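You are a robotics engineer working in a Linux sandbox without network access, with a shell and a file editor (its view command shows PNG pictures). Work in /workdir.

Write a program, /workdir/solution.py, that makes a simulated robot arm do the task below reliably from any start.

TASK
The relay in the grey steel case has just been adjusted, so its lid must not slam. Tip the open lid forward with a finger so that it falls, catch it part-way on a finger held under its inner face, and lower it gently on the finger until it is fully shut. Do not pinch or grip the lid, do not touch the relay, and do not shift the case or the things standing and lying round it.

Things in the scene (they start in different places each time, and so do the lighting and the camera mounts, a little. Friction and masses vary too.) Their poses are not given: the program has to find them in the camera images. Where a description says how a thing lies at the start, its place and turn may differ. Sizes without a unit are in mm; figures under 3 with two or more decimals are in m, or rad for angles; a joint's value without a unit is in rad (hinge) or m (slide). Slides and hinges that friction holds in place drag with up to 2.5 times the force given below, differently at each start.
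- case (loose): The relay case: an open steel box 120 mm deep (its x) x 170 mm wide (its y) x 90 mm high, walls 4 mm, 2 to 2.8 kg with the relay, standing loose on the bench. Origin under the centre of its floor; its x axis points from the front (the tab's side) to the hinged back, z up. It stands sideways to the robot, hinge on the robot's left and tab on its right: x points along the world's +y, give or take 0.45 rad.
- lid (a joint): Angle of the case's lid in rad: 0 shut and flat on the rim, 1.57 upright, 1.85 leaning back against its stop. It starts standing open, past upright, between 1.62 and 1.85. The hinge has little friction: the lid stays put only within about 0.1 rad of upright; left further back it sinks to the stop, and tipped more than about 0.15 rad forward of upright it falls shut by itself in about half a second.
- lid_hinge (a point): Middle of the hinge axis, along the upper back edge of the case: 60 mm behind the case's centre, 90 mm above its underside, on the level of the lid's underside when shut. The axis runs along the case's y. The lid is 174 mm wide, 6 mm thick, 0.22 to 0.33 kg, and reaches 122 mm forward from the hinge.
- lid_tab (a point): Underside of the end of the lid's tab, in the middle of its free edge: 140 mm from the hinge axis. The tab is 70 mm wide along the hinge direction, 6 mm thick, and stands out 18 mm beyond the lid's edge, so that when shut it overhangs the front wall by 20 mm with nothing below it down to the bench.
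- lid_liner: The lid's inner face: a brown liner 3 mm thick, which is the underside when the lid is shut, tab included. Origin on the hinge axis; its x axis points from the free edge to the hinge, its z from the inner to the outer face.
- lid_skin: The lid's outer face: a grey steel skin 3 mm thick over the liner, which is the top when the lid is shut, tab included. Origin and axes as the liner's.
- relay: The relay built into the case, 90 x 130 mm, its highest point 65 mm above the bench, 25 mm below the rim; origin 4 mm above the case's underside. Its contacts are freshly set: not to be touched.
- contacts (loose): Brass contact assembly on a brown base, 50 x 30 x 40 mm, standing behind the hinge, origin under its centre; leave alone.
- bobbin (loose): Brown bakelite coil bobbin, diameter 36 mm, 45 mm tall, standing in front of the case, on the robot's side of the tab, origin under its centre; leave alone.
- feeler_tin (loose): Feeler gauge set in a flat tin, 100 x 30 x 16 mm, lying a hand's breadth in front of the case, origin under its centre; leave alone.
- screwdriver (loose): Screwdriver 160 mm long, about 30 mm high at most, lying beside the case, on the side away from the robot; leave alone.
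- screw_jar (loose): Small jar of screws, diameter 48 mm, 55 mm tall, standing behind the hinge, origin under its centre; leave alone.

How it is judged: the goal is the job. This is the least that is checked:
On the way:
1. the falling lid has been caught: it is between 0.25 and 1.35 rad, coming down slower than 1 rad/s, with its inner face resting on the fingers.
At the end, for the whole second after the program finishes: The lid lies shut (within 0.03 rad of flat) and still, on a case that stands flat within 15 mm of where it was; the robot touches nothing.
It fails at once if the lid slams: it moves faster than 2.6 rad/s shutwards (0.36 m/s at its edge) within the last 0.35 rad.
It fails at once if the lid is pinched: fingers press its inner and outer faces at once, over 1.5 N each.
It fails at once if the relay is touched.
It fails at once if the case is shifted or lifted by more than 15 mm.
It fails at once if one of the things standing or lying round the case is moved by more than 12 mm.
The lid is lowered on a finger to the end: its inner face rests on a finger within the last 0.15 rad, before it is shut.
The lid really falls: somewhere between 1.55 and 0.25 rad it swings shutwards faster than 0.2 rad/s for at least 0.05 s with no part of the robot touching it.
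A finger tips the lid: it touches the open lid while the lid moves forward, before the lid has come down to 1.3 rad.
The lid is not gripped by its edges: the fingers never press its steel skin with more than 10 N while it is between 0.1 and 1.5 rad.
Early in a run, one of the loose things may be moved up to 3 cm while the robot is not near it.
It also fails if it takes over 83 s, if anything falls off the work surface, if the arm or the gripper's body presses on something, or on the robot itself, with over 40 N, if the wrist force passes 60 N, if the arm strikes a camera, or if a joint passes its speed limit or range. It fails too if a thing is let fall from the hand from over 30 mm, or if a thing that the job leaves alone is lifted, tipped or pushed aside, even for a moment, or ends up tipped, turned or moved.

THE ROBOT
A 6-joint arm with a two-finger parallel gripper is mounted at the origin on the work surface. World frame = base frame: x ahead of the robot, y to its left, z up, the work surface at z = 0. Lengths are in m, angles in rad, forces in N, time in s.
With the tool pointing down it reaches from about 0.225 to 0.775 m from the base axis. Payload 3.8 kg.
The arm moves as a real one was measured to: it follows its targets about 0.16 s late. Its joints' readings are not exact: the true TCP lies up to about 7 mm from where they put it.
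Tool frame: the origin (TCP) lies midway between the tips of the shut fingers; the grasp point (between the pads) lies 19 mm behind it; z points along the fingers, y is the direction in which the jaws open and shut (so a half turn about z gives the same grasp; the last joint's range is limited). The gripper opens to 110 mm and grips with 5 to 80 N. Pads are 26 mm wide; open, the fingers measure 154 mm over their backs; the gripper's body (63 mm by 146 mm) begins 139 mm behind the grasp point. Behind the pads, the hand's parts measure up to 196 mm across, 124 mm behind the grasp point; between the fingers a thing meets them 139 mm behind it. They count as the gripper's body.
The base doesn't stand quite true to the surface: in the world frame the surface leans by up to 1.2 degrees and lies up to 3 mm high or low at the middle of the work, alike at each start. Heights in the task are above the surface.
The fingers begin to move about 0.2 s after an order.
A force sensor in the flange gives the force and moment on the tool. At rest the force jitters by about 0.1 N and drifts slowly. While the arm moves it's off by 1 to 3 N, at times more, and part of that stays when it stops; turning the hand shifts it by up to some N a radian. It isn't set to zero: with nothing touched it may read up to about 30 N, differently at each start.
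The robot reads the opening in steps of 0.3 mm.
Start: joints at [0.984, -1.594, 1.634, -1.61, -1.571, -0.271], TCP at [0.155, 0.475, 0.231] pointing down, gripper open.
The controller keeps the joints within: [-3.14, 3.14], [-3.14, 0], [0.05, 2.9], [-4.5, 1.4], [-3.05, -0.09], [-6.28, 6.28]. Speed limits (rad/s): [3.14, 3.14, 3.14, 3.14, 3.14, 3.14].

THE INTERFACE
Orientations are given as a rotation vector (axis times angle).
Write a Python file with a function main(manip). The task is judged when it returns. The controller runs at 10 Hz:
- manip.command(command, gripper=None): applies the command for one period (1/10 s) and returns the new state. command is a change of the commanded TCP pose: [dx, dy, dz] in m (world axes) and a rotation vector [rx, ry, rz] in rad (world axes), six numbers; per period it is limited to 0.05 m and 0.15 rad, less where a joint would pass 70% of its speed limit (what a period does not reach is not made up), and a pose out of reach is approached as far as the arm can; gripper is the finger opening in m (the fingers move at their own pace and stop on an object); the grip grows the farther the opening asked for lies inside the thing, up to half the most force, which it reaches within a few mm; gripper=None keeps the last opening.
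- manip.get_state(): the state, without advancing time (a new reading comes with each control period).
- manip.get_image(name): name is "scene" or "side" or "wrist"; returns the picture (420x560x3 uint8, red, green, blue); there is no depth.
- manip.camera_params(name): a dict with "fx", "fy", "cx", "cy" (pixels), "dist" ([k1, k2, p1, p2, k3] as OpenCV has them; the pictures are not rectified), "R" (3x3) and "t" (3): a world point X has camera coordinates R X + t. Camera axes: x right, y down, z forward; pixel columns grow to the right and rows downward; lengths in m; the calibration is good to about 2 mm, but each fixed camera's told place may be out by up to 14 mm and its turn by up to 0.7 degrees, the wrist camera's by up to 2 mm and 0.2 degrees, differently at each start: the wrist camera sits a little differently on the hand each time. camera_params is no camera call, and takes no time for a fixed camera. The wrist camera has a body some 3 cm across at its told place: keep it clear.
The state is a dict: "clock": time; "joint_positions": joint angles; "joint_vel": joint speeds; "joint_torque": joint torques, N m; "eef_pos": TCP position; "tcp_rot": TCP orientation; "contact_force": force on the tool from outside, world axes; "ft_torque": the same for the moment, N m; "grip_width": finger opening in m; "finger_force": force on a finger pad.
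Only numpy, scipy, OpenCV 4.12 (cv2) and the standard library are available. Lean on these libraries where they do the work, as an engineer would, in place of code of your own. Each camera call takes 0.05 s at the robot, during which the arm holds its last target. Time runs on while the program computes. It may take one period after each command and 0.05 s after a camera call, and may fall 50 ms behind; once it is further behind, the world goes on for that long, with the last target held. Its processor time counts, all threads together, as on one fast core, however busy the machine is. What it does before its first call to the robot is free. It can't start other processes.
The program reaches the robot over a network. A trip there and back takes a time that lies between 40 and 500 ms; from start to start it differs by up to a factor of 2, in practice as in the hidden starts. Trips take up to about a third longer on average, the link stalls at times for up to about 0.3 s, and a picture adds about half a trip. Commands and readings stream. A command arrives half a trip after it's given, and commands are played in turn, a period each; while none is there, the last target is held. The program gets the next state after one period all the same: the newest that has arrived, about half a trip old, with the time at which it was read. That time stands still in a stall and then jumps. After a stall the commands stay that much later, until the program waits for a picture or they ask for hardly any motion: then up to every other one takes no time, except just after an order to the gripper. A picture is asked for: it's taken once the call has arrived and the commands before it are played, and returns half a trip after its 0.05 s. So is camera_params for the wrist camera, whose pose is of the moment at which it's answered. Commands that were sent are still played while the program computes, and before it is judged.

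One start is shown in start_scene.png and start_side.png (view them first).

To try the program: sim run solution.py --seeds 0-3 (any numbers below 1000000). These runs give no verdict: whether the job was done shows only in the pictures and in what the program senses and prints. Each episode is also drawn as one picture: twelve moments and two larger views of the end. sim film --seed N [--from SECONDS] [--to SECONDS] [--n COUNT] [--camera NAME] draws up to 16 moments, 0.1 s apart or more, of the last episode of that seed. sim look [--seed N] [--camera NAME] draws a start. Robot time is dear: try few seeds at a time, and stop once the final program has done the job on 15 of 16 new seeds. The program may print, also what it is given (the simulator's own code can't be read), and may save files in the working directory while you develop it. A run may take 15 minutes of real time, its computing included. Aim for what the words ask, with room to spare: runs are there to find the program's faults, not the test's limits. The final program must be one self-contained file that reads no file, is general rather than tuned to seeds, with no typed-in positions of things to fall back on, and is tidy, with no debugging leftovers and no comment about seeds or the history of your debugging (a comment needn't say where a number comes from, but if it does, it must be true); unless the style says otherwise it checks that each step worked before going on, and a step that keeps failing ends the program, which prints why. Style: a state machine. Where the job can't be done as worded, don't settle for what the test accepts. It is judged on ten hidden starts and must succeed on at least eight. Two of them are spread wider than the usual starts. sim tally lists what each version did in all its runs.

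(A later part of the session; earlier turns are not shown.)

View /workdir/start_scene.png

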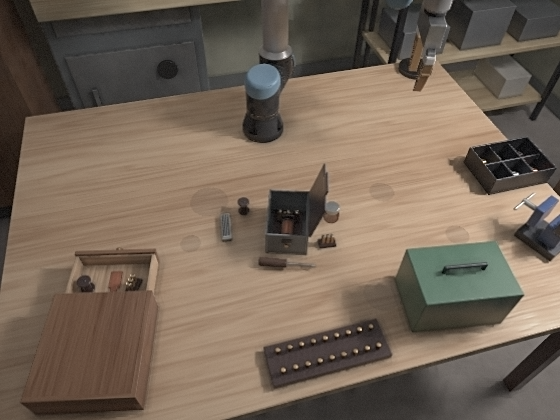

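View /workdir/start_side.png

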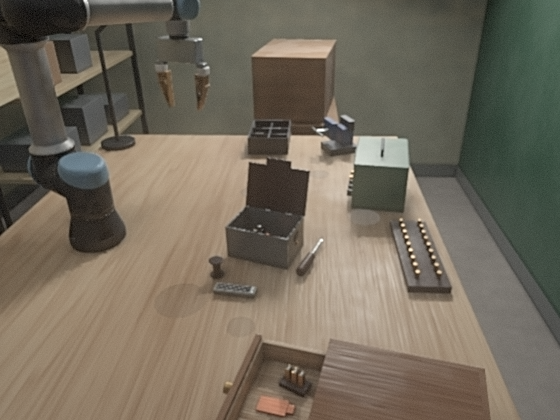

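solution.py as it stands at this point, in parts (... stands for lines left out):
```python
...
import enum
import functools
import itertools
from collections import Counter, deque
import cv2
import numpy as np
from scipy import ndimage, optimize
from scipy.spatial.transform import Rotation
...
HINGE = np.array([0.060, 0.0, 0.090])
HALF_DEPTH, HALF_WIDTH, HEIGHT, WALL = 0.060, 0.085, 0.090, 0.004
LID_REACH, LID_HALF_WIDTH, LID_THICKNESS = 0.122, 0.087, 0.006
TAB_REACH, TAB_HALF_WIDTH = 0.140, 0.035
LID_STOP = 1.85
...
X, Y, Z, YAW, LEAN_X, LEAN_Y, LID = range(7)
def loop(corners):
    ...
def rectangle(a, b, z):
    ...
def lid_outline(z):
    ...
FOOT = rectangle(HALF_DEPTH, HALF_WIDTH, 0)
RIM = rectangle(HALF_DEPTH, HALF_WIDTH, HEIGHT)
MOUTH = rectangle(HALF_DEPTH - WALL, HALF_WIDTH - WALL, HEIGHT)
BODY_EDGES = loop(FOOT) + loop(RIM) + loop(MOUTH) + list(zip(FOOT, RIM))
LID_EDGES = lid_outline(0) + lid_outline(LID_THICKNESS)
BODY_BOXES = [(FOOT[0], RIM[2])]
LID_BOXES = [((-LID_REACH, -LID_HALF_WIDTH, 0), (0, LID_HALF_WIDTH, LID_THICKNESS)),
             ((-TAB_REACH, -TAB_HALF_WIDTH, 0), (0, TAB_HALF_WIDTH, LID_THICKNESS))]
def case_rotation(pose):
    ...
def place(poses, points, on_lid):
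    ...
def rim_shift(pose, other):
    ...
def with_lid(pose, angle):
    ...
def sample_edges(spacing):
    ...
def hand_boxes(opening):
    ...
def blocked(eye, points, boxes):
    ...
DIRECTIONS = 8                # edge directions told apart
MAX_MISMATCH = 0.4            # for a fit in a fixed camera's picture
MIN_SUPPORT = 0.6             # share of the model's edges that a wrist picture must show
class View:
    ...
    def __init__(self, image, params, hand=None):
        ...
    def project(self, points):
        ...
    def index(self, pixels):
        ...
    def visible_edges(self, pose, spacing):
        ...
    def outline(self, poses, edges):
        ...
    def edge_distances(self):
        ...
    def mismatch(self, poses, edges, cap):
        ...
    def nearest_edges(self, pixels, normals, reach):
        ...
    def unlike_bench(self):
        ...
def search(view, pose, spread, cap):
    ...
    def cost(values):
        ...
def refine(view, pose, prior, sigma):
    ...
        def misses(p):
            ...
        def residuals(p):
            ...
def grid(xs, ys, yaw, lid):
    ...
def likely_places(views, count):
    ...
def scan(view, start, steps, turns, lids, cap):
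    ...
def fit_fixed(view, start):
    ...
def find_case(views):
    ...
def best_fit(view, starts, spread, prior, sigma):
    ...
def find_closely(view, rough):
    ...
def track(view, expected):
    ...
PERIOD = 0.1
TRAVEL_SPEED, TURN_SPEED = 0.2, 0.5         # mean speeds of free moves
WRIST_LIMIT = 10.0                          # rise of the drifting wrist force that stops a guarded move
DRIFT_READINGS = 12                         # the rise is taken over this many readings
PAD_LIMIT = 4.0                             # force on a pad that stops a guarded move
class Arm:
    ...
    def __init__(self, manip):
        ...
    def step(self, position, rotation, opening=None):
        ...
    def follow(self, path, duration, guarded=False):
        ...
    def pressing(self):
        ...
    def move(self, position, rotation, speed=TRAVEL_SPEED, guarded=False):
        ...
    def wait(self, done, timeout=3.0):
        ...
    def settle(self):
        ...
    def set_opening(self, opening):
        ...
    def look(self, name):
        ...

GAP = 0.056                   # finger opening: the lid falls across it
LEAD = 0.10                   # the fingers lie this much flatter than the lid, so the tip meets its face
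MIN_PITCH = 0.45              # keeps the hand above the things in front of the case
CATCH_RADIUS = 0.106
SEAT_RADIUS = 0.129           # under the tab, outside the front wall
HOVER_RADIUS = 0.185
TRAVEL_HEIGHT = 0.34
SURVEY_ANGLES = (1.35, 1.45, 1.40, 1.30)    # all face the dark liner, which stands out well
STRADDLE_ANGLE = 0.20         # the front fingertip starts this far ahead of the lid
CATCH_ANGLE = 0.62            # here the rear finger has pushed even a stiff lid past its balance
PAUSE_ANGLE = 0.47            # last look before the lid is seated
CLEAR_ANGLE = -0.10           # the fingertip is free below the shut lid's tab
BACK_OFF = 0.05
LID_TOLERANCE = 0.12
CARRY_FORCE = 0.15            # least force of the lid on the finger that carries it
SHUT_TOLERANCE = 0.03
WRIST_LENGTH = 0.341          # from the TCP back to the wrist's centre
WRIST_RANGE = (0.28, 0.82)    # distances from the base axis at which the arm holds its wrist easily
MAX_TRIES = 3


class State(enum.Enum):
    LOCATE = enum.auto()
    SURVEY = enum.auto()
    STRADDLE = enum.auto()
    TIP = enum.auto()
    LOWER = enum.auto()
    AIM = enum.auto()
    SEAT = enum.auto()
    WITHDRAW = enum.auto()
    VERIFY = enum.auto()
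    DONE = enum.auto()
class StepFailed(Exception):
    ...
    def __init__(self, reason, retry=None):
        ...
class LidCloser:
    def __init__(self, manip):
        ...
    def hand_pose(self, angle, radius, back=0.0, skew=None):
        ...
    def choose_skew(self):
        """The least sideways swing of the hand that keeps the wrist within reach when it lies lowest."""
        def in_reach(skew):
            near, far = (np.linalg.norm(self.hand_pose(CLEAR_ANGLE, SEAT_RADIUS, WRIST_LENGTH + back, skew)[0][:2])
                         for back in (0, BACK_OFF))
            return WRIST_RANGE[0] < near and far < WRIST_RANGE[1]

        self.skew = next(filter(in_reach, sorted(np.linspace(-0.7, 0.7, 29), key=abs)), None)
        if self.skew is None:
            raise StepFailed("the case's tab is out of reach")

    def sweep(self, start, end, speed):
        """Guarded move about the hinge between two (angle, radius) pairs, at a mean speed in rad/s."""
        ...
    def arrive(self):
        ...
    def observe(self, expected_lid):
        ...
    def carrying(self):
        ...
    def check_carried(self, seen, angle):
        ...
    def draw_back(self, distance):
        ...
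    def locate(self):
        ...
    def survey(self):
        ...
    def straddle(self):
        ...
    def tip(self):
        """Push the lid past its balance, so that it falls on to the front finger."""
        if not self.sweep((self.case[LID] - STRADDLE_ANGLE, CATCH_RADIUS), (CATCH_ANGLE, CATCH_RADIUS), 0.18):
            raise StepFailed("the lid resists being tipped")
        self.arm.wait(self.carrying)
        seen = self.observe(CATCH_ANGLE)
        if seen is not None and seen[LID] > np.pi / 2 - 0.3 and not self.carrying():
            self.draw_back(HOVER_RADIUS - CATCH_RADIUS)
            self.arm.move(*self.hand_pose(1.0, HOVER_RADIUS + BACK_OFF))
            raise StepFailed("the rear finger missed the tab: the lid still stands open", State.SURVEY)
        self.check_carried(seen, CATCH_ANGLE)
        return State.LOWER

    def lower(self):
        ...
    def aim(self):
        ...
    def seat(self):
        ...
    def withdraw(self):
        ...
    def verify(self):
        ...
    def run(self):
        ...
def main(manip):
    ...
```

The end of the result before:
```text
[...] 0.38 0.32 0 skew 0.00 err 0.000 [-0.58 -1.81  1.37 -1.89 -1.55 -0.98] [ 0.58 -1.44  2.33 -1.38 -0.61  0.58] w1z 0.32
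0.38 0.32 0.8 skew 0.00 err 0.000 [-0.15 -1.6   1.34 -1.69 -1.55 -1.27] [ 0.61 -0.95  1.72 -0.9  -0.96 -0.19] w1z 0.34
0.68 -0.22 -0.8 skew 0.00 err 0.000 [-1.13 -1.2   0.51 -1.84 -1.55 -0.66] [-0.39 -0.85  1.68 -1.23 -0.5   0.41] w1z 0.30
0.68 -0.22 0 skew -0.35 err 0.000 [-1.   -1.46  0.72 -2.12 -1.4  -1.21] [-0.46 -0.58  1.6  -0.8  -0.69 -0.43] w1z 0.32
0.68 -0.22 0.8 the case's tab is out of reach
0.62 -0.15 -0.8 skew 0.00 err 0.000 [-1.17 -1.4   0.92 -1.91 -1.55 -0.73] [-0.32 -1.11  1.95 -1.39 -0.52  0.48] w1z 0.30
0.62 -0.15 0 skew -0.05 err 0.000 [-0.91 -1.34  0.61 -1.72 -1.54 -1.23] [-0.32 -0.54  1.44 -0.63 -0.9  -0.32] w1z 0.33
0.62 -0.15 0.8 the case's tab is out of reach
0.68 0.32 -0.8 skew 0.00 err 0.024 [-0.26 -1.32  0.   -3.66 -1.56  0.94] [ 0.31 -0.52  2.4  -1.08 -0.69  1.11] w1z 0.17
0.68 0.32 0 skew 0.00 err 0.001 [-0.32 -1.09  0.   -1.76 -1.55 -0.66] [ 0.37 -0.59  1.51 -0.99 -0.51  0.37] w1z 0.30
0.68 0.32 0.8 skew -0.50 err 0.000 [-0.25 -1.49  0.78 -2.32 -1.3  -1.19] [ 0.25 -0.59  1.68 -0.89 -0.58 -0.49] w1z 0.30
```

```bash
cd /workdir; python3 - <<'E'
s=open('solution.py').read()
def rep(a,b):
    global s
    assert a in s,a
    s=s.replace(a,b)
rep("            self.arm.move(*self.hand_pose(1.0, HOVER_RADIUS + BACK_OFF))\n","")
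rep("TRAVEL_HEIGHT = 0.34","TRAVEL_HEIGHT = 0.31")
a=s.index('        """The least sideways'); b=s.index('        self.skew = next(')
s=s[:a]+'''        """The least sideways swing of the hand that keeps the wrist within reach, both high and low."""
        def wrist_distance(angle, radius, back, skew):
            return np.linalg.norm(self.hand_pose(angle, radius, back + WRIST_LENGTH, skew)[0][:2])

        def in_reach(skew):
            return (wrist_distance(LID_STOP - STRADDLE_ANGLE, HOVER_RADIUS, 0, skew) < WRIST_FAR_HIGH
                    and wrist_distance(CLEAR_ANGLE, SEAT_RADIUS, BACK_OFF, skew) < WRIST_FAR_LOW
                    and wrist_distance(CLEAR_ANGLE, SEAT_RADIUS, 0, skew) > WRIST_NEAR)

'''+s[b:]
rep("WRIST_RANGE = (0.28, 0.82)    # distances from the base axis at which the arm holds its wrist easily","WRIST_NEAR, WRIST_FAR_LOW, WRIST_FAR_HIGH = 0.28, 0.82, 0.75    # its easy range from the base axis")
open('solution.py','w').write(s)
E
cat solution.py dev/hook.py > dev/dbg.py
(cat solution.py; cat <<'E'

def _skew(self): self.skew = -0.55 if self.case[1]<0 else 0.5
LidCloser.choose_skew=_skew
E
cat dev/hook.py) > dev/skew.py; sim run dev/skew.py --seeds 9; sim run dev/skew.py --seeds 7;  sim run dev/dbg.py --seeds 5
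```

```text
seed 9: ran (38.16 s, 4.38 s of it while the program computed)
  peaks (forces smoothed over 0.04 s; joint_speed as a share of its limit): {'wrist_N': 1.73, 'joint_speed': 0.3}
  printed:
      fixed [ 0.616 -0.099  0.     1.45   0.     0.     1.708] 0.22
      fixed [ 0.611 -0.109  0.     1.483  0.     0.     1.64 ] 0.20
      t7.3 [ 0.623 -0.111 -0.     1.484 -0.005 -0.009  1.753] q0.83 shift 12.8 ff 0.00
      t10.1 [ 0.622 -0.115  0.     1.488 -0.005 -0.008  1.785] q0.88 shift 4.3 ff 0.00
      t22.0 [ 0.62  -0.113 -0.001  1.483 -0.008 -0.007  0.628] q0.91 shift 3.5 ff 0.43
    the lid rests on the finger at 0.62 rad
      t26.0 [ 0.619 -0.114 -0.     1.487 -0.005 -0.011  0.462] q0.86 shift 3.5 ff 0.40
    the lid rests on the finger at 0.47 rad
      t35.6 [ 0.62  -0.111 -0.003  1.477 -0.005 -0.014 -0.001] q0.80 shift 4.5 ff 0.00
    the lid is shut (measured -0.001 rad)
    619_-113 skew -0.55 q [-1.095 -1.116  1.737 -1.404 -0.548 -1.126]
      contact: on t17.8 a1.408 r109.4 y-2.7 | off t20.0 a0.864 r110.6 y-3.2 | on t20.6 a0.734 r110.7 y-3.2 | off t32.7 a-0.025 r131.6 y-0.3  maxff 0.67
seed 9 drawn, picture: /workdir/pics/film_24_9.png
1 run
seed 7: ran (43.62 s, 5.08 s of it while the program computed)
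  peaks (forces smoothed over 0.04 s; joint_speed as a share of its limit): {'wrist_N': 3.28, 'joint_speed': 0.25}
  printed:
      fixed [0.462 0.135 0.    1.222 0.    0.    1.821] 0.20
      fixed [0.462 0.124 0.    1.218 0.    0.    1.774] 0.23
      t7.8 [ 0.475  0.122  0.002  1.24   0.005 -0.019  1.846] q0.78 shift 15.5 ff 0.00
      t11.4 [ 0.474  0.122  0.001  1.241  0.009 -0.016  1.848] q0.85 shift 3.7 ff 0.00
      t25.1 [ 0.473  0.121  0.003  1.238  0.009 -0.02   0.623] q0.80 shift 2.8 ff 0.53
    the lid rests on the finger at 0.62 rad
      t29.9 [ 0.473  0.12   0.003  1.239  0.008 -0.021  0.47 ] q0.90 shift 3.3 ff 0.48
    the lid rests on the finger at 0.47 rad
      t40.4 [ 0.471  0.121  0.002  1.239  0.009 -0.024  0.003] q0.84 shift 2.2 ff 0.00
    the lid is shut (measured 0.003 rad)
    472_120 skew 0.5 q [-0.727 -1.081  1.607 -0.997 -0.985 -1.093]
      contact: on t20.7 a1.500 r105.3 y-3.7 | off t22.8 a0.956 r104.3 y-3.6 | on t23.2 a0.853 r104.2 y-3.7 | off t37.7 a-0.049 r128.9 y-1.7  maxff 1.97
seed 7 drawn, picture: /workdir/pics/film_25_7.png
1 run
seed 5: ran (38.03 s, 4.67 s of it while the program computed)
  peaks (forces smoothed over 0.04 s; joint_speed as a share of its limit): {'wrist_N': 1.89, 'joint_speed': 0.19}
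  printed:
      fixed [0.55  0.215 0.    1.539 0.    0.    1.638] 0.16
      fixed [0.545 0.234 0.    1.54  0.    0.    1.717] 0.14
      t6.8 [ 0.558  0.22   0.002  1.545 -0.004 -0.019  1.625] q0.74 shift 10.6 ff 0.00
      t9.7 [ 0.558  0.22   0.002  1.545 -0.007 -0.015  1.618] q0.89 shift 4.2 ff 0.00
      t21.1 [ 0.557  0.222  0.002  1.541  0.002 -0.021  0.611] q0.82 shift 2.7 ff 0.41
    the lid rests on the finger at 0.62 rad
      t25.5 [ 0.556  0.222  0.002  1.54  -0.001 -0.02   0.466] q0.87 shift 3.3 ff 0.37
    the lid rests on the finger at 0.47 rad
      t35.3 [ 0.555  0.223  0.001  1.54  -0.001 -0.021 -0.002] q0.98 shift 1.8 ff 0.00
    the lid is shut (measured -0.002 rad)
    556_221 skew 0.0 q [-0.57  -1.197  1.769 -1.335 -0.681 -0.954]
      contact: on t17.8 a1.256 r107.5 y-3.8 | off t19.2 a0.892 r108.0 y-3.8 | on t19.9 a0.733 r108.2 y-3.8 | off t32.6 a-0.038 r129.6 y-1.4  maxff 0.65
seed 5 drawn, picture: /workdir/pics/film_26_5.png
1 run
```

View /workdir/pics/film_24_9.png

```bash
cd /workdir; sed -n '/^# -* motion/,$p' solution.py; python3 -m pyflakes solution.py; awk 'length>120' solution.py
```

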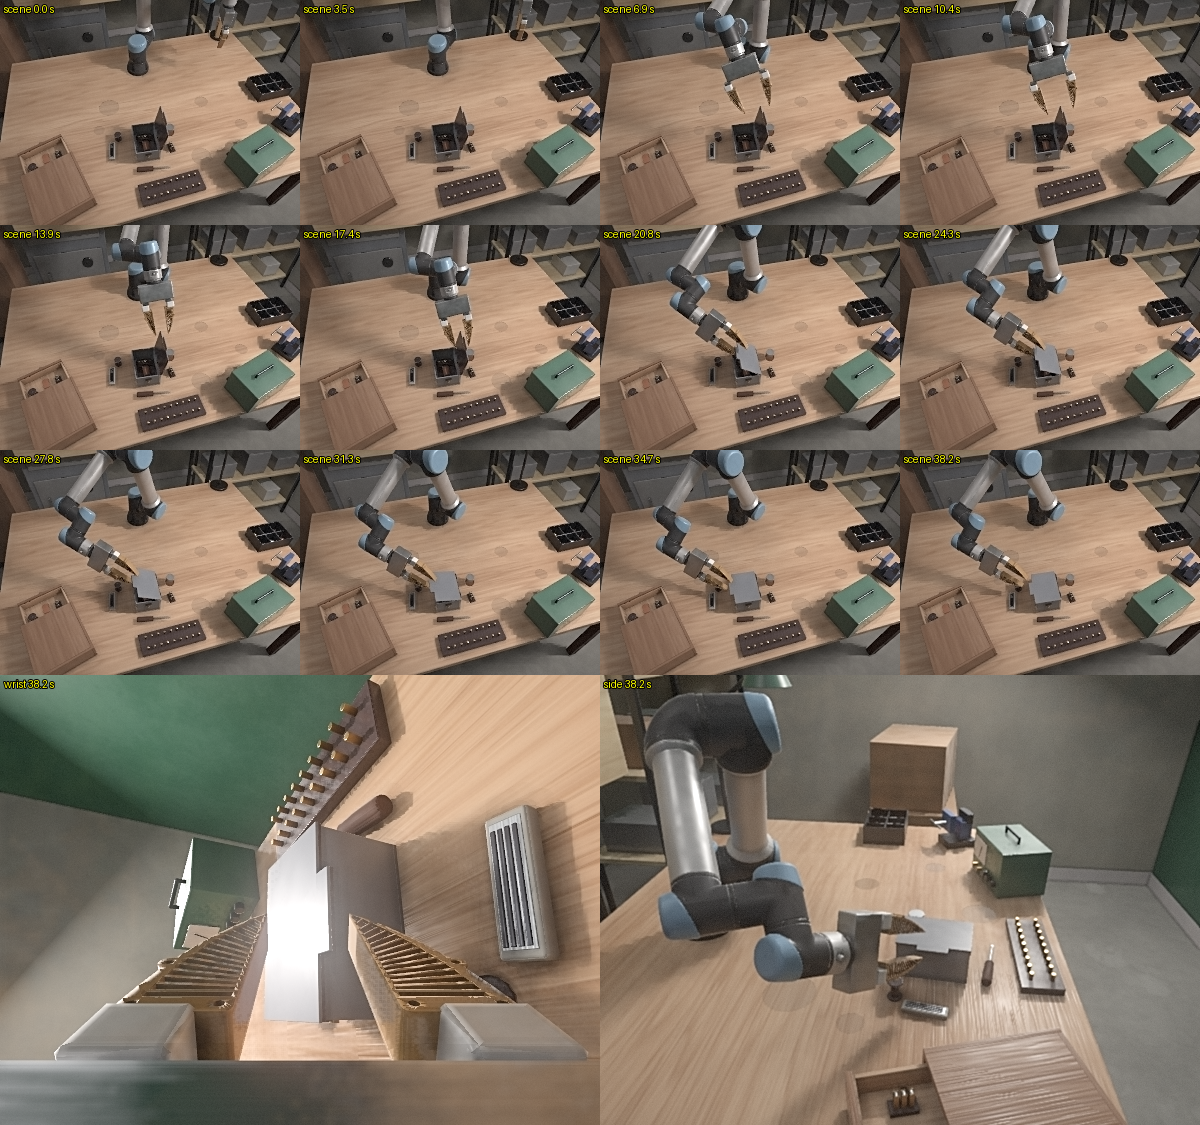

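```text
# ---------------------------------------------------------------- motion

PERIOD = 0.1
TRAVEL_SPEED, TURN_SPEED = 0.2, 0.5         # mean speeds of free moves
WRIST_LIMIT = 10.0                          # rise of the drifting wrist force that stops a guarded move
DRIFT_READINGS = 12                         # the rise is taken over this many readings
PAD_LIMIT = 4.0                             # force on a pad that stops a guarded move


class Arm:
    """Streams smooth motions and keeps track of the commanded pose."""

    def __init__(self, manip):
        self.manip = manip
        self.state = manip.get_state()
        self.readings = deque([self.state], DRIFT_READINGS)
        self.position = np.array(self.state["eef_pos"])
        self.rotation = Rotation.from_rotvec(self.state["tcp_rot"])

    def step(self, position, rotation, opening=None):
        change = np.r_[position - self.position, (rotation * self.rotation.inv()).as_rotvec()]
        self.state = self.manip.command(change, opening)
        self.position, self.rotation = position, rotation
        if self.state["clock"] > self.readings[-1]["clock"]:
            self.readings.append(self.state)

    def follow(self, path, duration, guarded=False):
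        """Run along path(0 to 1) -> (position, rotation), easing in and out. False if the guard stops it."""
        n = max(5, int(np.ceil(duration / PERIOD)))
        for i in range(1, n + 1):
            self.step(*path((1 - np.cos(np.pi * i / n)) / 2))
            if guarded and self.pressing():
                return False
        return True

    def pressing(self):
        """Whether the last two readings both show more force than the lid can account for."""
        before = np.array(self.readings[0]["contact_force"])
        return all(s["finger_force"] > PAD_LIMIT or np.linalg.norm(s["contact_force"] - before) > WRIST_LIMIT
                   for s in list(self.readings)[-2:])

    def move(self, position, rotation, speed=TRAVEL_SPEED, guarded=False):
        start, facing = self.position, self.rotation
        way, turn = position - start, (rotation * facing.inv()).as_rotvec()
        duration = max(np.linalg.norm(way) / speed, np.linalg.norm(turn) / TURN_SPEED)
        return self.follow(lambda s: (start + s * way, Rotation.from_rotvec(s * turn) * facing), duration, guarded)

    def wait(self, done, timeout=3.0):
        """Hold the target until done() is true twice running. False on timeout."""
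        count = 0
        for _ in range(round(timeout / PERIOD)):
            self.step(self.position, self.rotation)
            count = count + 1 if done() else 0
            if count >= 2:
                return True
        return False

    def settle(self):
        return self.wait(lambda: np.linalg.norm(self.state["eef_pos"] - self.position) < 0.002
                         and np.abs(self.state["joint_vel"]).max() < 0.015)

    def set_opening(self, opening):
        self.step(self.position, self.rotation, opening)
        return self.wait(lambda: abs(self.state["grip_width"] - opening) < 0.002)

    def look(self, name):
        image, params = self.manip.get_image(name), self.manip.camera_params(name)
        hand = (self.position, self.rotation, self.state["grip_width"]) if name == "wrist" else None
        return View(image, params, hand)


# ---------------------------------------------------------------- the job
# The hand's poses are given by the front fingertip, as an angle (measured like the lid's) and a
# radius about the hinge, and by the fingers' pitch below level.

GAP = 0.056                   # finger opening: the lid falls across it
LEAD = 0.10                   # the fingers lie this much flatter than the lid, so the tip meets its face
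MIN_PITCH = 0.45              # keeps the hand above the things in front of the case
CATCH_RADIUS = 0.106
SEAT_RADIUS = 0.129           # under the tab, outside the front wall
HOVER_RADIUS = 0.185
TRAVEL_HEIGHT = 0.31
SURVEY_ANGLES = (1.35, 1.45, 1.40, 1.30)    # all face the dark liner, which stands out well
STRADDLE_ANGLE = 0.20         # the front fingertip starts this far ahead of the lid
CATCH_ANGLE = 0.62            # here the rear finger has pushed even a stiff lid past its balance
PAUSE_ANGLE = 0.47            # last look before the lid is seated
CLEAR_ANGLE = -0.10           # the fingertip is free below the shut lid's tab
BACK_OFF = 0.05
LID_TOLERANCE = 0.12
CARRY_FORCE = 0.15            # least force of the lid on the finger that carries it
SHUT_TOLERANCE = 0.03
WRIST_LENGTH = 0.341          # from the TCP back to the wrist's centre
WRIST_NEAR, WRIST_FAR_LOW, WRIST_FAR_HIGH = 0.28, 0.82, 0.75    # its easy range from the base axis
MAX_TRIES = 3


class State(enum.Enum):
    LOCATE = enum.auto()
    SURVEY = enum.auto()
    STRADDLE = enum.auto()
    TIP = enum.auto()
    LOWER = enum.auto()
    AIM = enum.auto()
    SEAT = enum.auto()
    WITHDRAW = enum.auto()
    VERIFY = enum.auto()
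    DONE = enum.auto()


class StepFailed(Exception):
    """A step's check failed. Carries the state to try again from, or None if there is no safe one."""

    def __init__(self, reason, retry=None):
        super().__init__(reason)
        self.retry = retry


class LidCloser:
    def __init__(self, manip):
        self.arm = Arm(manip)
        self.case = None
        self.skew = 0.0

    def hand_pose(self, angle, radius, back=0.0, skew=None):
        """TCP pose that puts the front fingertip at (angle, radius), then draws it back along the fingers."""
        pitch = max(angle - LEAD, MIN_PITCH)
        s, c = np.sin(pitch), np.cos(pitch)
        tool = Rotation.from_matrix(np.column_stack([[0, 1, 0], [s, 0, c], [c, 0, -s]]))
        tool = tool * Rotation.from_rotvec([0, self.skew if skew is None else skew, 0])
        tip = HINGE + radius * np.array([-np.cos(angle), 0, np.sin(angle)])
        frame = case_rotation(self.case)
        return self.case[:3] + frame.apply(tip + tool.apply([0, GAP / 2, -back])), frame * tool

    def choose_skew(self):
        """The least sideways swing of the hand that keeps the wrist within reach, both high and low."""
        def wrist_distance(angle, radius, back, skew):
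            return np.linalg.norm(self.hand_pose(angle, radius, back + WRIST_LENGTH, skew)[0][:2])

        def in_reach(skew):
            return (wrist_distance(LID_STOP - STRADDLE_ANGLE, HOVER_RADIUS, 0, skew) < WRIST_FAR_HIGH
                    and wrist_distance(CLEAR_ANGLE, SEAT_RADIUS, BACK_OFF, skew) < WRIST_FAR_LOW
                    and wrist_distance(CLEAR_ANGLE, SEAT_RADIUS, 0, skew) > WRIST_NEAR)

        self.skew = next(filter(in_reach, sorted(np.linspace(-0.7, 0.7, 29), key=abs)), None)
        if self.skew is None:
            raise StepFailed("the case's tab is out of reach")

    def sweep(self, start, end, speed):
        """Guarded move about the hinge between two (angle, radius) pairs, at a mean speed in rad/s."""
        start, end = np.array(start), np.array(end)
        return (self.arm.move(*self.hand_pose(*start), speed=0.02, guarded=True)
                and self.arm.follow(lambda s: self.hand_pose(*(start + s * (end - start))),
                                    abs(end[0] - start[0]) / speed, guarded=True))

    def arrive(self):
        if not self.arm.settle():
            raise StepFailed("the arm did not come to rest at its target")

    def observe(self, expected_lid):
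        """The pose of the case and its lid as the wrist camera sees them now; or None."""
        self.arrive()
        looks = (track(self.arm.look("wrist"), with_lid(self.case, expected_lid)) for _ in range(2))
        return next((pose for pose in looks if pose is not None), None)

    def carrying(self):
        return self.arm.state["finger_force"] > CARRY_FORCE

    def check_carried(self, seen, angle):
        """The pad must feel the lid, and the camera, if it makes the lid out, must see it on the finger."""
        if not self.carrying():
            raise StepFailed("the finger does not feel the lid")
        if seen is not None and abs(seen[LID] - angle) > LID_TOLERANCE:
            raise StepFailed(f"the lid is at {seen[LID]:.2f} rad but the finger at {angle:.2f} rad")
        print(f"the lid rests on the finger at {angle:.2f} rad")

    def draw_back(self, distance):
        arm = self.arm
        arm.move(arm.position - arm.rotation.apply([0, 0, distance]), arm.rotation, speed=0.04)

    def locate(self):
        """Find the case with the fixed cameras and bring the hand over it."""
        self.case = find_case([self.arm.look(name) for name in ("scene", "side")])
        if self.case is None:
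            raise StepFailed("the fixed cameras show no open case", State.LOCATE)
        self.choose_skew()
        position, rotation = self.hand_pose(SURVEY_ANGLES[0], HOVER_RADIUS)
        self.arm.move(np.r_[self.arm.position[:2], TRAVEL_HEIGHT], self.arm.rotation)
        self.arm.move(np.r_[position[:2], TRAVEL_HEIGHT], rotation)
        return State.SURVEY

    def survey(self):
        """Measure the case with the wrist camera until two looks from different places agree."""
        previous = None
        for angle in SURVEY_ANGLES:
            self.arm.move(*self.hand_pose(angle, HOVER_RADIUS))
            self.arrive()
            pose = find_closely(self.arm.look("wrist"), self.case)
            if pose is None:
                continue
            self.case = pose
            if previous is not None and rim_shift(pose, previous) < 0.005 and abs(pose[LID] - previous[LID]) < 0.06:
                return State.STRADDLE
            previous = pose
        raise StepFailed("the wrist camera gives no steady pose of the case", State.LOCATE)

    def straddle(self):
        """Put one finger behind the tab and the other in front of the lid."""
        if not self.arm.set_opening(GAP):
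            raise StepFailed("the fingers did not reach their opening", State.STRADDLE)
        angle = self.case[LID] - STRADDLE_ANGLE
        self.arm.move(*self.hand_pose(angle, CATCH_RADIUS, HOVER_RADIUS - CATCH_RADIUS))
        if not self.arm.move(*self.hand_pose(angle, CATCH_RADIUS), speed=0.04, guarded=True):
            self.draw_back(HOVER_RADIUS - CATCH_RADIUS)
            raise StepFailed("a finger met something on the way down past the tab", State.SURVEY)
        self.arrive()
        return State.TIP

    def tip(self):
        """Push the lid past its balance, so that it falls on to the front finger."""
        if not self.sweep((self.case[LID] - STRADDLE_ANGLE, CATCH_RADIUS), (CATCH_ANGLE, CATCH_RADIUS), 0.18):
            raise StepFailed("the lid resists being tipped")
        self.arm.wait(self.carrying)
        seen = self.observe(CATCH_ANGLE)
        if seen is not None and seen[LID] > np.pi / 2 - 0.3 and not self.carrying():
            self.draw_back(HOVER_RADIUS - CATCH_RADIUS)
            raise StepFailed("the rear finger missed the tab: the lid still stands open", State.SURVEY)
        self.check_carried(seen, CATCH_ANGLE)
        return State.LOWER

    def lower(self):
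        """Lower the lid while the fingertip slides out under the tab."""
        if not self.sweep((CATCH_ANGLE, CATCH_RADIUS), (PAUSE_ANGLE, SEAT_RADIUS), 0.08):
            raise StepFailed("the hand met something while lowering the lid")
        return State.AIM

    def aim(self):
        """Measure the case afresh, as the arm's small errors differ with the hand this low."""
        seen = self.observe(PAUSE_ANGLE)
        self.check_carried(seen, PAUSE_ANGLE)
        if seen is not None:
            self.case = seen
        return State.SEAT

    def seat(self):
        """Let the lid down until the rim takes its weight off the finger."""
        if (self.sweep((PAUSE_ANGLE, SEAT_RADIUS), (CLEAR_ANGLE, SEAT_RADIUS), 0.1)
                and self.arm.settle() and not self.carrying()):
            return State.WITHDRAW
        self.arm.move(*self.hand_pose(PAUSE_ANGLE, SEAT_RADIUS), speed=0.04)
        raise StepFailed("the finger did not come free under the tab", State.AIM)

    def withdraw(self):
        self.draw_back(BACK_OFF)
        return State.VERIFY

    def verify(self):
        seen = self.observe(0.0)
        if seen is None:
            raise StepFailed("the wrist camera cannot make out the lid", State.VERIFY)
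        if seen[LID] > SHUT_TOLERANCE:
            raise StepFailed(f"the lid looks ajar by {seen[LID]:.2f} rad", State.VERIFY)
        print(f"the lid is shut (measured {seen[LID]:.3f} rad)")
        return State.DONE

    def run(self):
        steps = {State.LOCATE: self.locate, State.SURVEY: self.survey, State.STRADDLE: self.straddle,
                 State.TIP: self.tip, State.LOWER: self.lower, State.AIM: self.aim, State.SEAT: self.seat,
                 State.WITHDRAW: self.withdraw, State.VERIFY: self.verify}
        state, failures = State.LOCATE, Counter()
        while state is not State.DONE:
            try:
                state = steps[state]()
            except StepFailed as failure:
                failures[state] += 1
                print(f"{state.name} failed: {failure}")
                if failure.retry is None or failures[state] >= MAX_TRIES:
                    print("giving up")
                    return
                state = failure.retry


def main(manip):
    LidCloser(manip).run()
```

```bash
cd /workdir; python3 - <<'E'
s=open('solution.py').read()
def rep(a,b):
    global s
    assert a in s,a
    s=s.replace(a,b)
rep("CARRY_FORCE = 0.15            # least force of the lid on the finger that carries it\n","SLIP_HEIGHT = 0.004           # losing the lid's weight with the fingertip this far above the rim is a slip\n")
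rep("PAD_LIMIT = 4.0                             # force on a pad that stops a guarded move\n","PAD_LIMIT = 4.0                             # force on a pad that stops a guarded move\nCARRY_FORCE = 0.15                          # a pad that reads more than this carries a load\n")
rep('''        self.position = np.array(self.state["eef_pos"])
''','''        self.last_loaded = self.state
        self.position = np.array(self.state["eef_pos"])
''')
rep('''            self.readings.append(self.state)
''','''            self.readings.append(self.state)
        if self.carrying():
            self.last_loaded = self.state

    def carrying(self):
        return self.state["finger_force"] > CARRY_FORCE
''')
rep('''    def carrying(self):
        return self.arm.state["finger_force"] > CARRY_FORCE

''','')
i=s.index('class LidCloser'); s=s[:i]+s[i:].replace("self.carrying","self.arm.carrying")
a=s.index('        if (self.sweep((PAUSE_ANGLE'); b=s.index('    def withdraw')
s=s[:a]+'''        arm = self.arm
        arrived = self.sweep((PAUSE_ANGLE, SEAT_RADIUS), (CLEAR_ANGLE, SEAT_RADIUS), 0.1) and arm.settle()
        if not arrived or arm.carrying():
            arm.move(*self.hand_pose(PAUSE_ANGLE, SEAT_RADIUS), speed=0.04)
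            raise StepFailed("the finger did not come free under the tab", State.AIM)
        height = arm.last_loaded["eef_pos"][2] - self.hand_pose(0.0, SEAT_RADIUS)[0][2]
        if height > SLIP_HEIGHT:
            raise StepFailed(f"the lid slipped off the finger {1000 * height:.0f} mm above the rim")
        print(f"the finger carried the lid until its tip was at {1000 * height:+.1f} mm from the rim's level")
        return State.WITHDRAW

'''+s[b:]
rep('''    def withdraw(self):
''','''    def withdraw(self):
        """Draw the finger out from under the tab."""
''')
rep('''    def verify(self):
''','''    def verify(self):
        """See that the lid lies flat."""
''')
rep('''# The hand's poses are given by the front fingertip, as an angle (measured like the lid's) and a
# radius about the hinge, and by the fingers' pitch below level.''','''# The hand's poses are given by the front fingertip, as an angle (measured like the lid's) and a
# radius about the hinge. The fingers' pitch below level follows from the angle.''')
open('solution.py','w').write(s)
E
sim run solution.py --seeds 100-107
```

```text
seed 100: ran (43.31 s, 4.74 s of it while the program computed)
  peaks (forces smoothed over 0.04 s; joint_speed as a share of its limit): {'wrist_N': 2.37, 'joint_speed': 0.22}
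  printed:
    the lid rests on the finger at 0.62 rad
    the lid rests on the finger at 0.47 rad
    the finger carried the lid until its tip was at -3.7 mm from the rim's level
    the lid is shut (measured -0.002 rad)
seed 101: ran (40.63 s, 4.87 s of it while the program computed)
  peaks (forces smoothed over 0.04 s; joint_speed as a share of its limit): {'wrist_N': 1.8, 'joint_speed': 0.28}
  printed:
    the lid rests on the finger at 0.62 rad
    the lid rests on the finger at 0.47 rad
    the finger carried the lid until its tip was at -2.9 mm from the rim's level
    the lid is shut (measured -0.001 rad)
seed 102: ran (42.29 s, 4.46 s of it while the program computed)
  peaks (forces smoothed over 0.04 s; joint_speed as a share of its limit): {'wrist_N': 2.17, 'joint_speed': 0.23}
  printed:
    the lid rests on the finger at 0.62 rad
    the lid rests on the finger at 0.47 rad
    the finger carried the lid until its tip was at -4.6 mm from the rim's level
    the lid is shut (measured -0.005 rad)
seed 103: ran (39.2 s, 4.42 s of it while the program computed)
  peaks (forces smoothed over 0.04 s; joint_speed as a share of its limit): {'wrist_N': 2.16, 'joint_speed': 0.32}
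  printed:
    the lid rests on the finger at 0.62 rad
    the lid rests on the finger at 0.47 rad
    the finger carried the lid until its tip was at -3.0 mm from the rim's level
    the lid is shut (measured 0.001 rad)
seed 104: ran (38.0 s, 4.33 s of it while the program computed)
  peaks (forces smoothed over 0.04 s; joint_speed as a share of its limit): {'wrist_N': 2.2, 'joint_speed': 0.26}
  printed:
    the lid rests on the finger at 0.62 rad
    the lid rests on the finger at 0.47 rad
    the finger carried the lid until its tip was at -5.6 mm from the rim's level
    the lid is shut (measured -0.001 rad)
seed 105: ran (37.85 s, 4.55 s of it while the program computed)
  peaks (forces smoothed over 0.04 s; joint_speed as a share of its limit): {'wrist_N': 1.43, 'joint_speed': 0.22}
  printed:
    the lid rests on the finger at 0.62 rad
    the lid rests on the finger at 0.47 rad
    the finger carried the lid until its tip was at -2.1 mm from the rim's level
    the lid is shut (measured -0.002 rad)
seed 106: ran (44.05 s, 4.67 s of it while the program computed)
  peaks (forces smoothed over 0.04 s; joint_speed as a share of its limit): {'wrist_N': 1.89, 'joint_speed': 0.29}
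  printed:
    the lid rests on the finger at 0.62 rad
    the lid rests on the finger at 0.47 rad
    the finger carried the lid until its tip was at -3.8 mm from the rim's level
    the lid is shut (measured 0.007 rad)
seed 107: ran (44.12 s, 5.18 s of it while the program computed)
  peaks (forces smoothed over 0.04 s; joint_speed as a share of its limit): {'wrist_N': 2.0, 'joint_speed': 0.26}
  printed:
    the lid rests on the finger at 0.62 rad
    the lid rests on the finger at 0.47 rad
    the finger carried the lid until its tip was at -3.6 mm from the rim's level
    the lid is shut (measured -0.004 rad)
seed 100 drawn, picture: /workdir/pics/film_34_100.png
seed 101 drawn, picture: /workdir/pics/film_34_101.png
seed 102 drawn, picture: /workdir/pics/film_34_102.png
seed 103 drawn, picture: /workdir/pics/film_34_103.png
seed 104 drawn, picture: /workdir/pics/film_34_104.png
seed 105 drawn, picture: /workdir/pics/film_34_105.png
seed 106 drawn, picture: /workdir/pics/film_34_106.png
seed 107 drawn, picture: /workdir/pics/film_34_107.png
8 run
```

```bash
cd /workdir; sim run solution.py --seeds 108-115 | grep -v "rests on"; sim film --seed 103 --from 19 --to 22 --n 16 --camera wrist; sim tally | tail -8
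```

```text
seed 108: ran (37.76 s, 4.49 s of it while the program computed)
  peaks (forces smoothed over 0.04 s; joint_speed as a share of its limit): {'wrist_N': 2.6, 'joint_speed': 0.22}
  printed:
    the finger carried the lid until its tip was at -5.6 mm from the rim's level
    the lid is shut (measured -0.004 rad)
seed 109: ran (40.13 s, 4.59 s of it while the program computed)
  peaks (forces smoothed over 0.04 s; joint_speed as a share of its limit): {'wrist_N': 1.75, 'joint_speed': 0.26}
  printed:
    the finger carried the lid until its tip was at -2.9 mm from the rim's level
    the lid is shut (measured -0.001 rad)
seed 110: ran (36.11 s, 4.26 s of it while the program computed)
  peaks (forces smoothed over 0.04 s; joint_speed as a share of its limit): {'wrist_N': 2.36, 'joint_speed': 0.26}
  printed:
    the finger carried the lid until its tip was at -4.4 mm from the rim's level
    the lid is shut (measured -0.002 rad)
seed 111: ran (41.24 s, 4.81 s of it while the program computed)
  peaks (forces smoothed over 0.04 s; joint_speed as a share of its limit): {'wrist_N': 2.0, 'joint_speed': 0.25}
  printed:
    the finger carried the lid until its tip was at -4.8 mm from the rim's level
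    the lid is shut (measured -0.001 rad)
seed 112: ran (37.58 s, 4.29 s of it while the program computed)
  peaks (forces smoothed over 0.04 s; joint_speed as a share of its limit): {'wrist_N': 1.77, 'joint_speed': 0.19}
  printed:
    the finger carried the lid until its tip was at -2.7 mm from the rim's level
    the lid is shut (measured -0.003 rad)
seed 113: ran (40.53 s, 4.42 s of it while the program computed)
  peaks (forces smoothed over 0.04 s; joint_speed as a share of its limit): {'wrist_N': 1.86, 'joint_speed': 0.34}
  printed:
    the finger carried the lid until its tip was at -4.4 mm from the rim's level
    the lid is shut (measured -0.003 rad)
seed 114: ran (39.13 s, 4.58 s of it while the program computed)
  peaks (forces smoothed over 0.04 s; joint_speed as a share of its limit): {'wrist_N': 1.79, 'joint_speed': 0.27}
  printed:
    the finger carried the lid until its tip was at -5.0 mm from the rim's level
    the lid is shut (measured 0.001 rad)
seed 115: ran (38.59 s, 4.3 s of it while the program computed)
  peaks (forces smoothed over 0.04 s; joint_speed as a share of its limit): {'wrist_N': 2.15, 'joint_speed': 0.27}
  printed:
    the finger carried the lid until its tip was at -4.6 mm from the rim's level
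    the lid is shut (measured -0.002 rad)
seed 108 drawn, picture: /workdir/pics/film_42_108.png
seed 109 drawn, picture: /workdir/pics/film_42_109.png
seed 110 drawn, picture: /workdir/pics/film_42_110.png
seed 111 drawn, picture: /workdir/pics/film_42_111.png
seed 112 drawn, picture: /workdir/pics/film_42_112.png
seed 113 drawn, picture: /workdir/pics/film_42_113.png
seed 114 drawn, picture: /workdir/pics/film_42_114.png
seed 115 drawn, picture: /workdir/pics/film_42_115.png
8 run
picture: /workdir/pics/part_4_103.png
version 2, dev/grab.py: 8 runs, on seeds 4-11; peak wrist force 0 N, highest fall 0 mm, largest shift of a thing to be left alone 0 mm
version 3, dev/survey.py: 4 runs, on seeds 6-9; peak wrist force 2 N, highest fall 0 mm, largest shift of a thing to be left alone 0 mm
version 4, dev/dbg.py: 2 runs, on seeds 0-1; peak wrist force 2 N, highest fall 0 mm, largest shift of a thing to be left alone 0 mm
version 5, dev/dbg.py: 2 runs, on seeds 0-1; peak wrist force 2 N, highest fall 0 mm, largest shift of a thing to be left alone 0 mm
version 6, dev/dbg.py: 6 runs, on seeds 2-7; peak wrist force 3 N, highest fall 0 mm, largest shift of a thing to be left alone 0 mm
version 7, dev/skew.py: 2 runs, on seeds 7,9; peak wrist force 3 N, highest fall 0 mm, largest shift of a thing to be left alone 0 mm
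version 8, dev/dbg.py: 1 runs, on seeds 5; peak wrist force 2 N, highest fall 0 mm, largest shift of a thing to be left alone 0 mm
version 9, solution.py as it stands: 16 runs, on seeds 100-115; peak wrist force 3 N, highest fall 0 mm, largest shift of a thing to be left alone 0 mm
```

View /workdir/pics/part_4_103.png

```bash
cd /workdir; python3 -c "
import cv2,glob,numpy as np
f=sorted(glob.glob('pics/film_34_*')+glob.glob('pics/film_42_*'))
im=[]
for x in f:
    a=cv2.imread(x); im.append(np.hstack([a[0:225,0:300],a[450:675,900:1200]]))
cv2.imwrite('data/m.png',np.vstack([np.hstack(im[i*3:i*3+3]+[np.zeros_like(im[0])]*(3-len(im[i*3:i*3+3]))) for i in range(6)]))"; grep -nE "seed|debug|pickle|open\(" solution.py; wc -l solution.py
```

View /workdir/data/m.png

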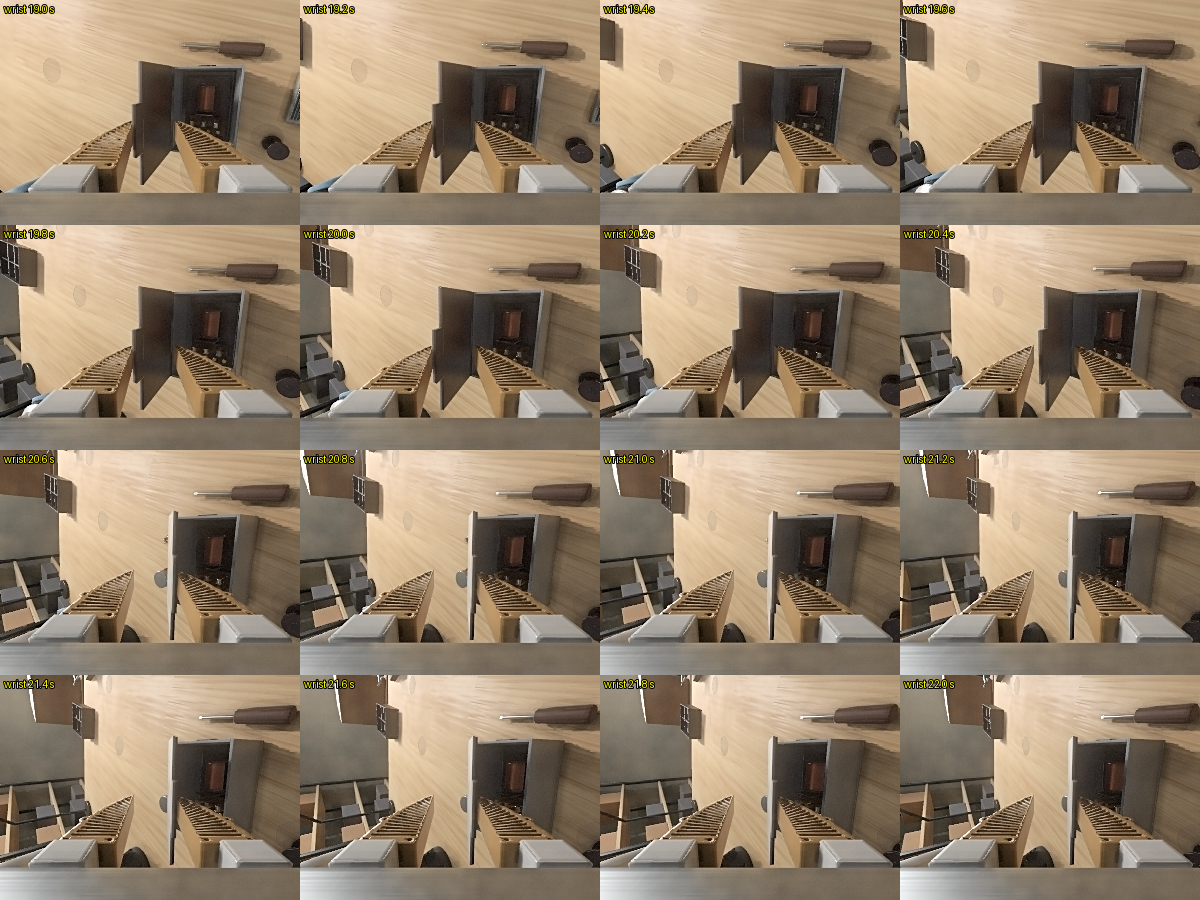

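```text
606 solution.py
```

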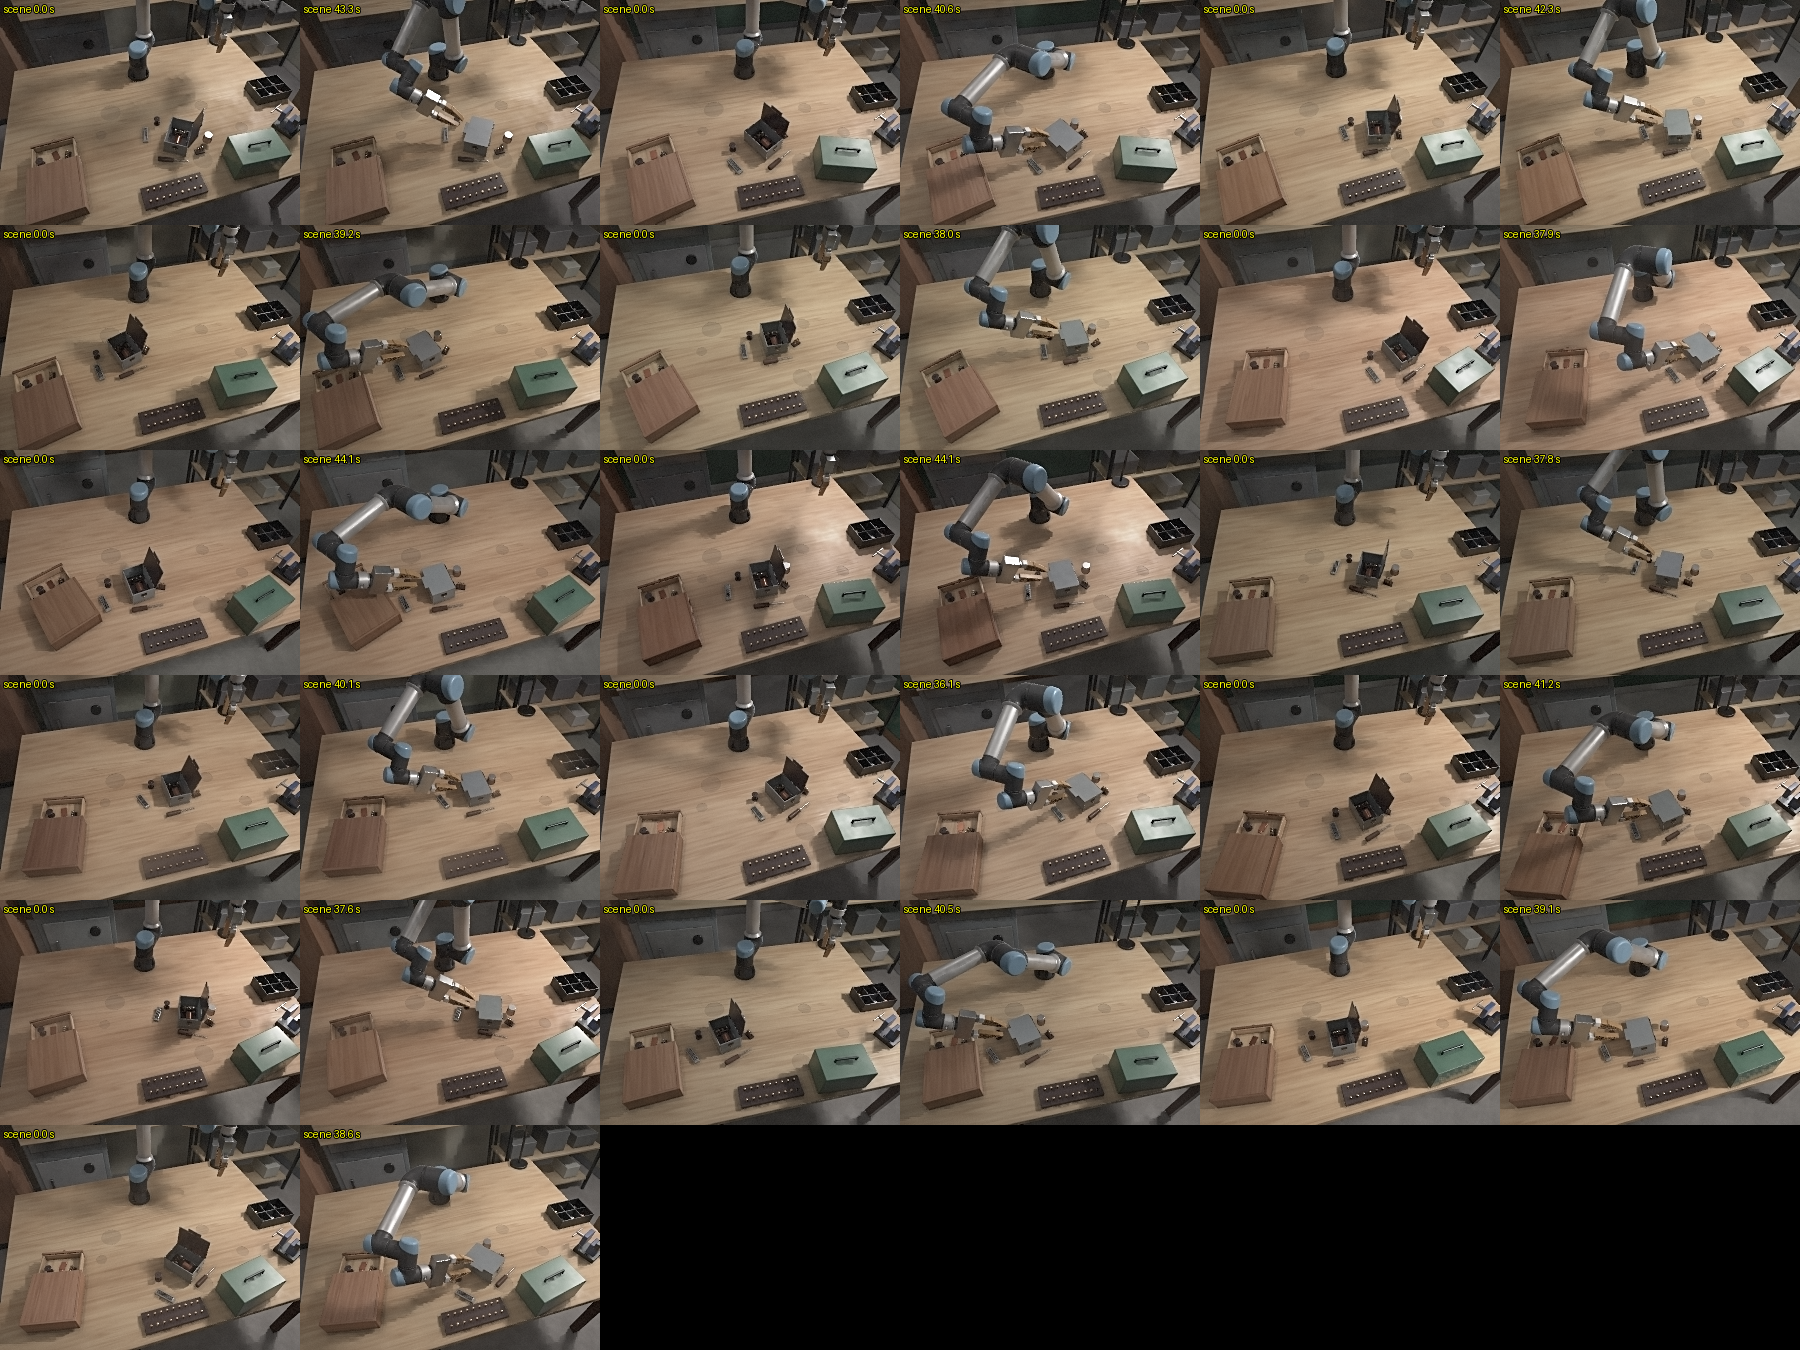

